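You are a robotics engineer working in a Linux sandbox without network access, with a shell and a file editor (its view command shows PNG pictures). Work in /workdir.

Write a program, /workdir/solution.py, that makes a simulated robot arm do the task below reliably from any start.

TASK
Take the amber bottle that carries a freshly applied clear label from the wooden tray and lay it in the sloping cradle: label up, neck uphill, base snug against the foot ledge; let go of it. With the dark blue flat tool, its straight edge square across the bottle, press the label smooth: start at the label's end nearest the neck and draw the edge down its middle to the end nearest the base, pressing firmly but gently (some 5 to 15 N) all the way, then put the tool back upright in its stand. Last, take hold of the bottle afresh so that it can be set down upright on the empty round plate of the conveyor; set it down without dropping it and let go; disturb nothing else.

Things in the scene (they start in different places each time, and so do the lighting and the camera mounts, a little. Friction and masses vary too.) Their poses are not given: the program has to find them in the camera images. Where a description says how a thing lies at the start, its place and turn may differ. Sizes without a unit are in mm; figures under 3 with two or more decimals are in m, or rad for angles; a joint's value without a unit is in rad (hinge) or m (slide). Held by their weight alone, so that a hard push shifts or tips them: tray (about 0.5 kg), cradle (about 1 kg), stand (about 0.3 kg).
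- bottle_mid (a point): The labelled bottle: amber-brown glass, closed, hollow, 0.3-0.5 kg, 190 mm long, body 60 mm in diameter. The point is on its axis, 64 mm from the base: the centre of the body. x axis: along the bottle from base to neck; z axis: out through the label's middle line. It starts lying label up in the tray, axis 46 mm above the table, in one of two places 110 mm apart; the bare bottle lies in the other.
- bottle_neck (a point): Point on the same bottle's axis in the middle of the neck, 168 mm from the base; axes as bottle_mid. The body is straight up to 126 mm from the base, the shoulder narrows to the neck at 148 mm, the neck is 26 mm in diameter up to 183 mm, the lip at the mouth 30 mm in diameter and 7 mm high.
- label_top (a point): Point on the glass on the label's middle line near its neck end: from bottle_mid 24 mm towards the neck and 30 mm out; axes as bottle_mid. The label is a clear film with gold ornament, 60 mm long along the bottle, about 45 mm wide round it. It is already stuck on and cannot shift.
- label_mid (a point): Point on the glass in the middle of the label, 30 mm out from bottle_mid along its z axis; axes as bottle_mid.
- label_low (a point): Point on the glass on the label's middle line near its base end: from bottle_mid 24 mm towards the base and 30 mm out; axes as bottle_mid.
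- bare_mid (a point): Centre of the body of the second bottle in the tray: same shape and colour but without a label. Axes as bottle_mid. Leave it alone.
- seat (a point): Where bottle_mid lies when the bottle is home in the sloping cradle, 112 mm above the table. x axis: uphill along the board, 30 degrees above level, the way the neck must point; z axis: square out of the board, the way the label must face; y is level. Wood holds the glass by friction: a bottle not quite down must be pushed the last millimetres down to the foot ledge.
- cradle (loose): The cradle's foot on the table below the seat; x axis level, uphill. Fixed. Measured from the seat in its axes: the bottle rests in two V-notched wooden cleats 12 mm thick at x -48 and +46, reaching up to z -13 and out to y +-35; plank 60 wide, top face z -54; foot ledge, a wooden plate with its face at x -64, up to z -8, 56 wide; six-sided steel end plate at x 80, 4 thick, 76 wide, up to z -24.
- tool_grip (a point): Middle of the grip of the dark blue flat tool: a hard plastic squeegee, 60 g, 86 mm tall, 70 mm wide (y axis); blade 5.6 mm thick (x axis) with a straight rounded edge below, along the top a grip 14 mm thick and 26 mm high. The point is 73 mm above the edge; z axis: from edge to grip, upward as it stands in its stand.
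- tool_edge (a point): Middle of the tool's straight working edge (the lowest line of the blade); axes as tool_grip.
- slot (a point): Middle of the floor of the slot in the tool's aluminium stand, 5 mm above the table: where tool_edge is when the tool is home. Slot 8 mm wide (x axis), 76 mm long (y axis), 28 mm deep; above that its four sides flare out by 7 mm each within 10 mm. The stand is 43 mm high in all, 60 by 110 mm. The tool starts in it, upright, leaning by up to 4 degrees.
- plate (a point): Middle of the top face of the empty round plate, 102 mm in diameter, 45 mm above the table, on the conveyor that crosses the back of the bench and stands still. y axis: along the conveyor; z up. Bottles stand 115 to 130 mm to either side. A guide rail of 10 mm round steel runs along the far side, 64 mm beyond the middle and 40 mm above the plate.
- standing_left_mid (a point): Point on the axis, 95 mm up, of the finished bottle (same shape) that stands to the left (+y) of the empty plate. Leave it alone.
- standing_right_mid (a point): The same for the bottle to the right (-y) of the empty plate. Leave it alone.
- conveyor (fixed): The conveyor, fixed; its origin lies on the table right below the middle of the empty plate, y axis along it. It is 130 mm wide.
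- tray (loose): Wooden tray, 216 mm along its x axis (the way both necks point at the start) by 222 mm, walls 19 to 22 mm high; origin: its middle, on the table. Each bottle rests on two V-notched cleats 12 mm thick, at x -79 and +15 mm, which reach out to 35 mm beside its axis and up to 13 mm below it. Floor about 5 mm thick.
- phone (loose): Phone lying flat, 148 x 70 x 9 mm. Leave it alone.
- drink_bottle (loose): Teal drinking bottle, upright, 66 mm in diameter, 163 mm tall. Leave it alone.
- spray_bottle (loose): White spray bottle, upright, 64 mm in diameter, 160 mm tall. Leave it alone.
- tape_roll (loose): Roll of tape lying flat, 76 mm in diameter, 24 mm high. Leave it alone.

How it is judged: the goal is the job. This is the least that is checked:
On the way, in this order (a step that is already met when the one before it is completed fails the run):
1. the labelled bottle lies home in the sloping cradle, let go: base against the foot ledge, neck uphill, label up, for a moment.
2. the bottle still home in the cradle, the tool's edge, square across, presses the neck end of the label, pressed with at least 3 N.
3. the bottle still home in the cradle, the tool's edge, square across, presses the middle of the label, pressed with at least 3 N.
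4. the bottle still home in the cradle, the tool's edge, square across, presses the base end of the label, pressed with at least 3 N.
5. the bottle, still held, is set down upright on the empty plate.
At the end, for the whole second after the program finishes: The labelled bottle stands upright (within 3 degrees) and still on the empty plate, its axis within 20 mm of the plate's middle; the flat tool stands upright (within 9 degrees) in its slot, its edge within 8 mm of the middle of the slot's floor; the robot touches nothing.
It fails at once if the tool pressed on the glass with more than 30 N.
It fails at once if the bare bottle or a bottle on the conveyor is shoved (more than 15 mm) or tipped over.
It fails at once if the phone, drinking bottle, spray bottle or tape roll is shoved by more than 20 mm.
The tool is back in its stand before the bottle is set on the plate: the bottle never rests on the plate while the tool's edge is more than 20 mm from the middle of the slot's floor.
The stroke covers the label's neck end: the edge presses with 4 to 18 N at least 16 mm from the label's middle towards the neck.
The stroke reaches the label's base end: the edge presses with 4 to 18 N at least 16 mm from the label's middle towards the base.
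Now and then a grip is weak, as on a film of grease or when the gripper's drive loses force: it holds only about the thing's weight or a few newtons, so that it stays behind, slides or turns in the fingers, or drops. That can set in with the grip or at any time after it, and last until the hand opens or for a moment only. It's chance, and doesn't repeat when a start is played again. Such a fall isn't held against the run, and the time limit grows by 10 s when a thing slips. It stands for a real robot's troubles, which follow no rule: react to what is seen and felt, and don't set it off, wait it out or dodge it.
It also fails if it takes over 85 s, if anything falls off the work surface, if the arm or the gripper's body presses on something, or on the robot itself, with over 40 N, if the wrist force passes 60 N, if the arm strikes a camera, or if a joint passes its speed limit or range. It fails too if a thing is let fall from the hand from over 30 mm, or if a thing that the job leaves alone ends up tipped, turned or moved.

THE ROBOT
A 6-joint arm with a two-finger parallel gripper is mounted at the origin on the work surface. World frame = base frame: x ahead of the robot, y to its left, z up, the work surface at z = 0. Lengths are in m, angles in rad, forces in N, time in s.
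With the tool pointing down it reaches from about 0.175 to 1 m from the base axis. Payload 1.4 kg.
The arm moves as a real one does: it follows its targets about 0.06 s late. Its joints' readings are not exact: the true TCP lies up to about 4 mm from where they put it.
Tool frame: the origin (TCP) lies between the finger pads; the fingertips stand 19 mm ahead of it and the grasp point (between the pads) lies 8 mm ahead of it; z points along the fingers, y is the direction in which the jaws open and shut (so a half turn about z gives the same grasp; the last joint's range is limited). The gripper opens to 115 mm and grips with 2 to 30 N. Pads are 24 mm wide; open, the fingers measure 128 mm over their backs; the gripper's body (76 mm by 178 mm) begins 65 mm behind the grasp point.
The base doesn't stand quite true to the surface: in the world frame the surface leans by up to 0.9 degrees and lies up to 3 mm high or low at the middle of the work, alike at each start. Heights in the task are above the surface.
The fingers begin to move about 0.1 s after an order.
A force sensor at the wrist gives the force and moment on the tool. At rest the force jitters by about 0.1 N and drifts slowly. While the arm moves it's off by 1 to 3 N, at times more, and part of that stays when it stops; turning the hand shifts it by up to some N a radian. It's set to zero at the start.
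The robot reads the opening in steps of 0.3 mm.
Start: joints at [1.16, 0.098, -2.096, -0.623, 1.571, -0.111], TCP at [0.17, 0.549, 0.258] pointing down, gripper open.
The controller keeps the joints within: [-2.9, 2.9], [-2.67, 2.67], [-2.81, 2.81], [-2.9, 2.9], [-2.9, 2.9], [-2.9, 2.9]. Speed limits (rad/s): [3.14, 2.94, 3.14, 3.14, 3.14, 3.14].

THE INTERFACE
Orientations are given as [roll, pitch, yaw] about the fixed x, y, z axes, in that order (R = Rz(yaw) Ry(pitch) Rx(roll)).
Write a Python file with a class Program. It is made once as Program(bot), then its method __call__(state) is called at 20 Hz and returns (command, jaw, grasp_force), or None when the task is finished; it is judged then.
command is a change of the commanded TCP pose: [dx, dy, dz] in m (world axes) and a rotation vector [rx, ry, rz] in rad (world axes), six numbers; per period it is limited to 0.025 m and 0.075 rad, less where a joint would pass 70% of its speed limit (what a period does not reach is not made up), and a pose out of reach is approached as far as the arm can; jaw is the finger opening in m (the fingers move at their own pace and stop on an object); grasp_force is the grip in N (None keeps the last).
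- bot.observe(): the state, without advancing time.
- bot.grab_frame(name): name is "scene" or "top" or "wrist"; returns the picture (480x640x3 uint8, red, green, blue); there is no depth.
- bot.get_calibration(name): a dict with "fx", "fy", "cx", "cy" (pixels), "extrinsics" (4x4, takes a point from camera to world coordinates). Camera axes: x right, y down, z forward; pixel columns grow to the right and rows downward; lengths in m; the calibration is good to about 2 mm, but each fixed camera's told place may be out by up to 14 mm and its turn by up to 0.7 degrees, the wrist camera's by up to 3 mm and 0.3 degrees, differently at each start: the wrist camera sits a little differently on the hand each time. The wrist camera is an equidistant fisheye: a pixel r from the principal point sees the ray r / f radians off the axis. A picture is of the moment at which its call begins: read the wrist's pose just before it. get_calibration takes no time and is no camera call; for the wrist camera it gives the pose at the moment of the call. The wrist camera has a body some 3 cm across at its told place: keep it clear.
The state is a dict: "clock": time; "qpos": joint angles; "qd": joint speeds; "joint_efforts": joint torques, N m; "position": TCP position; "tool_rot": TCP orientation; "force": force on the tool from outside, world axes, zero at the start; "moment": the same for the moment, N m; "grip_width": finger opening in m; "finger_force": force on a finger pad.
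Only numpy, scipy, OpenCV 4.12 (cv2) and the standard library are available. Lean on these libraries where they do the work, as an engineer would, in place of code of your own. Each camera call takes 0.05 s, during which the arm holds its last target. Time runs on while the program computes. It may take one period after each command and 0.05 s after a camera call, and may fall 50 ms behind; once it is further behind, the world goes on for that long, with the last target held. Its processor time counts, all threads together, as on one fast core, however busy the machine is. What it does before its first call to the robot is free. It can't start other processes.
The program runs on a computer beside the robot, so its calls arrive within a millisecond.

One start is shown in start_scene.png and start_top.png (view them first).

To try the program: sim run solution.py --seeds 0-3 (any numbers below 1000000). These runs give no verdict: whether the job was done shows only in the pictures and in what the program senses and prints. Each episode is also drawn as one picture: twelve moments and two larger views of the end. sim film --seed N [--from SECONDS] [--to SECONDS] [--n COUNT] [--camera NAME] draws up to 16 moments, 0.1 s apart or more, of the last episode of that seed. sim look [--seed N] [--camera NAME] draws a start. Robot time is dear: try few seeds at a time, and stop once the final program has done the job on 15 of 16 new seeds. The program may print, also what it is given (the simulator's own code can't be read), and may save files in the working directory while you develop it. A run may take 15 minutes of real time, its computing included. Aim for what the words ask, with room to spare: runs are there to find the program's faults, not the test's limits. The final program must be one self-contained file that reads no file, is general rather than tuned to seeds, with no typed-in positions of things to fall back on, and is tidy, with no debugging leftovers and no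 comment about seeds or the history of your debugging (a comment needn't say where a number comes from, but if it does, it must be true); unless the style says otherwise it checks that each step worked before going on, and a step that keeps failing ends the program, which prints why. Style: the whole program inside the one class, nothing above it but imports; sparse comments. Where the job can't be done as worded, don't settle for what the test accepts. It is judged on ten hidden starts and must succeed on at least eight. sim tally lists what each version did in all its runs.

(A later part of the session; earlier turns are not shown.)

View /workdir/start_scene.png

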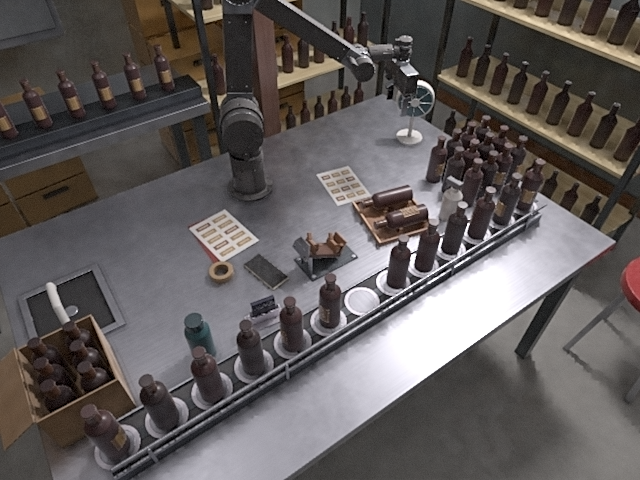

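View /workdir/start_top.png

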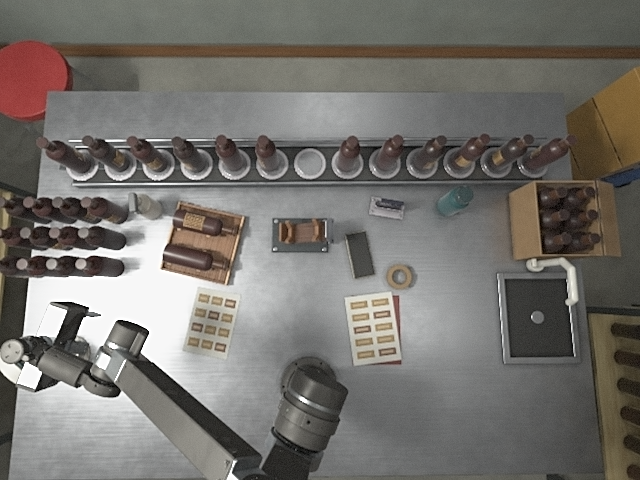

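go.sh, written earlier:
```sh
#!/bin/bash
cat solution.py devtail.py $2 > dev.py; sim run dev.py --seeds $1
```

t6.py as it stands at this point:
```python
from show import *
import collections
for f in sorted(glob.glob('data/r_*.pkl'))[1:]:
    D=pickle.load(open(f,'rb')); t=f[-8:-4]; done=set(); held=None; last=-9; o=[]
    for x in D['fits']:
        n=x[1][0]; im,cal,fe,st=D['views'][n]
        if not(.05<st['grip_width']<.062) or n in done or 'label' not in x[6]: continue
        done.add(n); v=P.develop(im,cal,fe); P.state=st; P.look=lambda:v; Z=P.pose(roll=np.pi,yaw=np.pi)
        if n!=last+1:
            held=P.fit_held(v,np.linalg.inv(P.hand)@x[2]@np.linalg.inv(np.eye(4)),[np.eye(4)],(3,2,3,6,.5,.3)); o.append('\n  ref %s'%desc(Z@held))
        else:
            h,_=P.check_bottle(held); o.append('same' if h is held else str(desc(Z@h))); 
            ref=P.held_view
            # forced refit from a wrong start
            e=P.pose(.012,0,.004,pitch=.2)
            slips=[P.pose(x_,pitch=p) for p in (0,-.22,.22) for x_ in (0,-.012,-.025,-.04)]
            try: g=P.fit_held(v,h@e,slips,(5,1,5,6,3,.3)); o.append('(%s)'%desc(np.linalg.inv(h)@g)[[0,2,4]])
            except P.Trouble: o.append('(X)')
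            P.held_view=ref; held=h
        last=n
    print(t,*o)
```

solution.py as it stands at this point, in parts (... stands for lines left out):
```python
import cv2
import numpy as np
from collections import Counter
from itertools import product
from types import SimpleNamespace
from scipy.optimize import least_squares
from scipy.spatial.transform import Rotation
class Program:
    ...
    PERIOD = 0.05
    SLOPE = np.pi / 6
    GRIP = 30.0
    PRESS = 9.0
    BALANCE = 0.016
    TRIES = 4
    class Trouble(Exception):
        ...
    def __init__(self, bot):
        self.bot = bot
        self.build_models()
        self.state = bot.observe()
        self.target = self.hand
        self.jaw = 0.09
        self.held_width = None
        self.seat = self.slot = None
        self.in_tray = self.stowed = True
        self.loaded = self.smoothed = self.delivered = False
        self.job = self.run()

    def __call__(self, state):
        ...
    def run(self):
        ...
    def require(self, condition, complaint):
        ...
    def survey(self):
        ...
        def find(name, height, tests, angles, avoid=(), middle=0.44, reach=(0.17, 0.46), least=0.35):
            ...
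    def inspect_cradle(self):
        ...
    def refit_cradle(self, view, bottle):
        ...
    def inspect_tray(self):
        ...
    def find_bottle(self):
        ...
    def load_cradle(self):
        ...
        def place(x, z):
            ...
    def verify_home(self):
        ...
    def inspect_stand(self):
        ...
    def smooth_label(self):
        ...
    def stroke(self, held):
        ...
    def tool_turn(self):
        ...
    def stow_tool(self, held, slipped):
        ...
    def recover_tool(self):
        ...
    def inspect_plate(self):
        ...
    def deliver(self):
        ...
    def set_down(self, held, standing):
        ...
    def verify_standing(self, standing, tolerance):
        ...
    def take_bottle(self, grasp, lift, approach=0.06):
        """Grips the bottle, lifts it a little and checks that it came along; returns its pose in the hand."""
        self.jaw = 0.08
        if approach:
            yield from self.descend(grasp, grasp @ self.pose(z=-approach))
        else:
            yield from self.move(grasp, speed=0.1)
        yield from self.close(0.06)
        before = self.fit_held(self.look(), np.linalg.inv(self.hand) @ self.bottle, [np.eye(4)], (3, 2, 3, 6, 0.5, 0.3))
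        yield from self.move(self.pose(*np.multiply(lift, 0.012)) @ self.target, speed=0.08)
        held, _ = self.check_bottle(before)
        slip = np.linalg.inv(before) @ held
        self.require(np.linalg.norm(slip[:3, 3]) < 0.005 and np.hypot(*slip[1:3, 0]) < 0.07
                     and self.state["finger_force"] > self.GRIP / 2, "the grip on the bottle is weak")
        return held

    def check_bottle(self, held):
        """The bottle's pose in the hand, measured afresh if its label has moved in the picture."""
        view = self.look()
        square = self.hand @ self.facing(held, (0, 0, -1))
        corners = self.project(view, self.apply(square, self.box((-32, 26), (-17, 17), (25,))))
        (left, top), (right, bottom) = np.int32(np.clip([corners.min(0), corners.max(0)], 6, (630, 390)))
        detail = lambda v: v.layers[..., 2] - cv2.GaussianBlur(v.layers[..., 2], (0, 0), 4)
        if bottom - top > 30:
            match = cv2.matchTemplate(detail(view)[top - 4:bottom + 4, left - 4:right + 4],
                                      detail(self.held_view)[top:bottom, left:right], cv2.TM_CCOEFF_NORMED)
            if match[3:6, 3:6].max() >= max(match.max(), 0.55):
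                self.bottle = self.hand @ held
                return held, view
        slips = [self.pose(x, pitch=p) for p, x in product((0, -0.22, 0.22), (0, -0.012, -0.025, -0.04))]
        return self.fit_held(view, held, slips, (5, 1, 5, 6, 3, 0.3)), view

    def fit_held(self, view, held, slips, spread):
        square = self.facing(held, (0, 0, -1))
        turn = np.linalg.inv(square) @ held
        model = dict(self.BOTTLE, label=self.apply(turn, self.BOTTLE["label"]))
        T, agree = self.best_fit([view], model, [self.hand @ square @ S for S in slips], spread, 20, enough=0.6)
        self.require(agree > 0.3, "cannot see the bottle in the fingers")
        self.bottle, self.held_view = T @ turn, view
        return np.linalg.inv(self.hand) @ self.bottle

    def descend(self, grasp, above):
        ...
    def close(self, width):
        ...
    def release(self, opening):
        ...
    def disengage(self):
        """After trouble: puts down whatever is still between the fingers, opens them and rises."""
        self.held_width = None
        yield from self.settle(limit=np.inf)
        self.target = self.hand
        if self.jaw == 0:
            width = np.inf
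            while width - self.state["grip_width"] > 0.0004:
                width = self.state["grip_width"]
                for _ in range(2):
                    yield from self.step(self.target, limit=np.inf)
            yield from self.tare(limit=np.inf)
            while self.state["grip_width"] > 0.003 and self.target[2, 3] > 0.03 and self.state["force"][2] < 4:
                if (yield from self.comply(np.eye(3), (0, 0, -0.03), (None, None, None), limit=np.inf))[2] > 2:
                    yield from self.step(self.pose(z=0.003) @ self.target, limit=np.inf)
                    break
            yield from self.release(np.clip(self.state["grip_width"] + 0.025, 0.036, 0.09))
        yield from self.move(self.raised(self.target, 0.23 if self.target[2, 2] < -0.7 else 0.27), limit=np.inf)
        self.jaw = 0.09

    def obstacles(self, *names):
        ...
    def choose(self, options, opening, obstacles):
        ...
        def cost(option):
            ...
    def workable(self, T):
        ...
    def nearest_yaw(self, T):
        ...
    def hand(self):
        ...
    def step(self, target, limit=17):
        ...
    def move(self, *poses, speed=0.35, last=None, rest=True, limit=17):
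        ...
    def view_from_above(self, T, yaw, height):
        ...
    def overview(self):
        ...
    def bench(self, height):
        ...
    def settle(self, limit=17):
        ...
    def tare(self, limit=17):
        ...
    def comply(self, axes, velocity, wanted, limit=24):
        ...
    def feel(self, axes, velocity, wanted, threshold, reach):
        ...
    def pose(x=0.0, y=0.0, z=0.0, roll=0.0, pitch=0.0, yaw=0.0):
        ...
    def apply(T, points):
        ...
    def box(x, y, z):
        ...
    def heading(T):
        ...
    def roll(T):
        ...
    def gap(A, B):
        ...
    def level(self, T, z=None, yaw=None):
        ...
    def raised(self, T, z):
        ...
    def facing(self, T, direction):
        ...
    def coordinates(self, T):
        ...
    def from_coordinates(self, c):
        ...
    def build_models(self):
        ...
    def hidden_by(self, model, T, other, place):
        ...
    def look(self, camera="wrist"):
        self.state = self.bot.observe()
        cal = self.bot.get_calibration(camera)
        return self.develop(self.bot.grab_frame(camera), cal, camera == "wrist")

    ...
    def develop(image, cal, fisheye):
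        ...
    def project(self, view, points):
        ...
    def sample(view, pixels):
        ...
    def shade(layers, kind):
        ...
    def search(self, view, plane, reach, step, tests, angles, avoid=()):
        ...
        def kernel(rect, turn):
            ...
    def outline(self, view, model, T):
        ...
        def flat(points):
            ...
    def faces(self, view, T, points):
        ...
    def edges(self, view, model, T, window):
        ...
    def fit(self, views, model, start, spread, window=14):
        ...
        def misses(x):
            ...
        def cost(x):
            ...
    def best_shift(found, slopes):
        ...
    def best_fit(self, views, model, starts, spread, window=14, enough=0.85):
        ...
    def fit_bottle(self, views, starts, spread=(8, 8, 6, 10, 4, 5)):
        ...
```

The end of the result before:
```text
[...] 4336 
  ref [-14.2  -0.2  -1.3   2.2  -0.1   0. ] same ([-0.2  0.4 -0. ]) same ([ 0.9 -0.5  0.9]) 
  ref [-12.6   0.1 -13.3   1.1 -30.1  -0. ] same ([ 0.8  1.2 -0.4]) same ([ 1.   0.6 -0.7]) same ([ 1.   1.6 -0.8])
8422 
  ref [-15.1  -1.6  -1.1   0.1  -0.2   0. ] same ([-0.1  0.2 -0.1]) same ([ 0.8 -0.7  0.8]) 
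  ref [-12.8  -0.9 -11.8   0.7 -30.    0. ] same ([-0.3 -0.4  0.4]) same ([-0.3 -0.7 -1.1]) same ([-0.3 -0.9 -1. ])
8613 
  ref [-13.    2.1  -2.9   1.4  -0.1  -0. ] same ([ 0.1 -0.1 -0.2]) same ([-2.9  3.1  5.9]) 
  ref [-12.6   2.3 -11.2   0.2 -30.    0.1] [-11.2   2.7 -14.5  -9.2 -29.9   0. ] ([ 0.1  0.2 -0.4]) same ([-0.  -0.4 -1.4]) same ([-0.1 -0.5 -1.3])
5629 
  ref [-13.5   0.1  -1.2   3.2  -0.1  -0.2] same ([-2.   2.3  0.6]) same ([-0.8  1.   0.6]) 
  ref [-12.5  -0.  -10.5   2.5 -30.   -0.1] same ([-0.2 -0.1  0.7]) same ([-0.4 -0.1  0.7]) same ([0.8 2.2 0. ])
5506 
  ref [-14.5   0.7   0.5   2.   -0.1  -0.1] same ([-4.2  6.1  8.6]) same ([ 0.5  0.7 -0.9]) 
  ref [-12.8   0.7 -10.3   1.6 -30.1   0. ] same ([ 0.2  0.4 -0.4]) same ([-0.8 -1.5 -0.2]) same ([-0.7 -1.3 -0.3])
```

```bash
cd /workdir; python3 - <<'E'
s=open('solution.py').read()
def rep(a,b,n=1):
    global s
    assert s.count(a)>=1,a
    s=s.replace(a,b)
rep("(5, 1, 5, 6, 3, 0.3)), view","(5, 1, 5, 6, 7, 0.3)), view")
rep('''spread, 20, enough=0.6)
''','''spread, 20, enough=0.8)
        if len(slips) > 1:
            T, agree = self.fit([view], model, T, spread)
''')
rep('''        yield from self.move(self.pose(*np.multiply(lift''','''        # The pads centre the bottle, so any sideways offset is the camera's error.
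        self.camera_error += before[1, 3]
        before[1, 3] = 0.0
        yield from self.move(self.pose(*np.multiply(lift''')
rep("        self.held_width = None\n        self.seat","        self.held_width = None\n        self.camera_error = 0.0\n        self.seat")
rep('''        cal = self.bot.get_calibration(camera)
''','''        cal = dict(self.bot.get_calibration(camera))
        if camera == "wrist":
            cal["extrinsics"] = self.pose(*(-self.camera_error * self.hand[:3, 1])) @ cal["extrinsics"]
''')
rep("np.linalg.norm(slip[:3, 3]) < 0.005","np.linalg.norm(slip[:3, 3]) < 0.006")
open('solution.py','w').write(s)
E
sed -i 's/(5,1,5,6,3,.3)/(5,1,5,6,7,.3)/' t6.py; python3 t6.py | grep -o '(\[[^)]*)\|(X)' | tr '\n' ' '; ./go.sh 27,14,15,21,31,39 | grep -v drawn; python3 audit.py 6
```

View /workdir/m.png

```text
([-0.6  0.5  0.9]) ([ 1.3 -0.7 -1.6]) ([-1.7  3.5 14.1]) ([-0.   0.7 -0.3]) ([-0.2 -0.3  0.5]) ([-1.1 -1.8  0.9]) ([-1.  -1.7  0.6]) ([ 0.1 -0.1  1.4]) ([-1.9  2.1  4.7]) ([ 0.9 -1.  -2.9]) ([-3.9  4.5  6.2]) ([-1.3  1.7  3.8]) ([-0.3  0.3  0.3]) ([ 1.2 -0.6 -1.4]) ([-0.  -0.   0.1]) ([ 0.1 -0.2 -0.1]) ([ 0.1 -0.3 -0.2]) ([ 0.   0.1 -0.3]) ([-0.3  0.6  0.2]) ([-1.4 -1.9  2.7]) ([-1.4 -2.4  1.1]) ([-1.4 -2.5  1.1]) ([-0.2  0.2  0.1]) ([-0.1  0.3  0.2]) ([-0.2 -0.3  0.1]) ([ 0.3 -0.2 -1.2]) ([-0.2 -0.5 -0.3]) ([ 0.8 -1.1 -1.1]) ([ 0.6 -0.8 -0.7]) ([-1.1 -1.7  0.9]) ([-0.7 -1.4 -0.3]) ([-1.  -1.6  0.4]) ([-0.1  0.  -0.1]) ([-0.9  0.8 -0.6]) ([0.3 0.9 0.8]) ([-0.6 -0.6  1.2]) ([-0.1 -0.1  0.1]) ([ 0.3 -0.3 -0.5]) ([-1.2  0.4  1.5]) ([-0.9 -0.9  2. ]) ([-1.2 -1.   2.6]) ([-0.7 -0.3  1.3]) ([-2.2  3.4  4.3]) ([ 0.5  0.4 -0.9]) ([-1.3 -2.   1. ]) ([-1.1 -2.   0.4]) ([-1.2 -2.   0.6]) seed 27: ran (51.05 s, 0.45 s of it while the program computed)
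  peaks (forces smoothed over 0.04 s; joint_speed as a share of its limit): {'wrist_N': 13.74, 'joint_speed': 0.52}
  printed:
    Done.
    tag 1799214991518443635
seed 14: ran (49.91 s, 0.66 s of it while the program computed)
  peaks (forces smoothed over 0.04 s; joint_speed as a share of its limit): {'wrist_N': 9.87, 'joint_speed': 0.44}
  printed:
    Done.
    tag 1799214991468095070
seed 15: ran (50.31 s, 0.41 s of it while the program computed)
  peaks (forces smoothed over 0.04 s; joint_speed as a share of its limit): {'wrist_N': 9.79, 'joint_speed': 0.6}
  printed:
    Done.
    tag 1799214991515840331
seed 21: ran (49.91 s, 0.41 s of it while the program computed)
  peaks (forces smoothed over 0.04 s; joint_speed as a share of its limit): {'wrist_N': 10.34, 'joint_speed': 0.58}
  printed:
    Done.
    tag 1799214991529691872
seed 31: ran (48.23 s, 0.38 s of it while the program computed)
  peaks (forces smoothed over 0.04 s; joint_speed as a share of its limit): {'wrist_N': 9.91, 'joint_speed': 0.64}
  printed:
    Done.
    tag 1799215036286910535
seed 39: ran (48.9 s, 0.3 s of it while the program computed)
  peaks (forces smoothed over 0.04 s; joint_speed as a share of its limit): {'wrist_N': 10.33, 'joint_speed': 0.63}
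  printed:
    Done.
    tag 1799215037711826599
6 run
5070 home [ 1.9 -0.2 -2.5 -2.8  1.1  0.2] q0.99 cradle shift [-1.5 -1.5 -0. ] | stroke 29.1..-25.9 z1.1 F 8.8-10.2 | stand [0.5 0.2 0.5] q0.90 0.93 tool [3.  2.4] | plate [ 0.7 -0.1] tilt 0.8 q0.73 minq 0.59
0331 home [ 1.7 -0.7 -2.6 -3.7  0.4  0.2] q0.89 cradle shift [-2.1  1.8  0. ] | stroke 29.2..-25.9 z1.3 F 8.7-9.4 | stand [-0.7 -0.3 -0.6] q0.79 0.85 tool [-2.4  1.4] | plate [ 0.2 -0.3] tilt 0.6 q0.72 minq 0.00
3635 home [ 2.2 -1.  -2.7  2.5  0.  -0.5] q0.98 cradle shift [-0.5 -1.9  0.4] | stroke 29.3..-25.1 z3.4 F 8.7-9.6 | stand [-0.1  4.2 -1.6] q0.78 0.78 tool [ 6.1 -3.7] | plate [0.4 0.8] tilt 0.6 q0.88 minq 0.00
1872 home [ 0.9 -0.5 -1.6  1.2  0.3 -0.2] q0.95 cradle shift [-1.1 -0.4  0.3] | stroke 29.2..-25.0 z0.0 F 8.2-10.0 | stand [ 0.6 -0.3  0. ] q0.80 0.93 tool [ 2.  -0.6] | plate [-0.  -0.3] tilt 0.9 q0.98 minq 0.00
0535 home [ 2.2 -1.9 -1.8  3.5  0.5 -0.5] q0.74 cradle shift [-1.3 -2.4  0.3] | stroke 29.2..-25.0 z1.3 F 8.7-9.6 | stand [ 0.8 -0.6 -0.1] q0.88 0.80 tool [-3.  0.] | plate [-0.4  0.2] tilt 0.5 q0.79 minq 0.00
6599 home [ 1.  -0.6 -1.7 -2.8  1.  -0.1] q0.97 cradle shift [ 0.  -2.  -0.1] | stroke 28.8..-26.0 z1.6 F 8.9-10.8 | stand [-0.1 -0.   0.1] q0.88 0.82 tool [-3.1 -0.1] | plate [ 0.3 -0.3] tilt 1.0 q0.88 minq 0.00
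```

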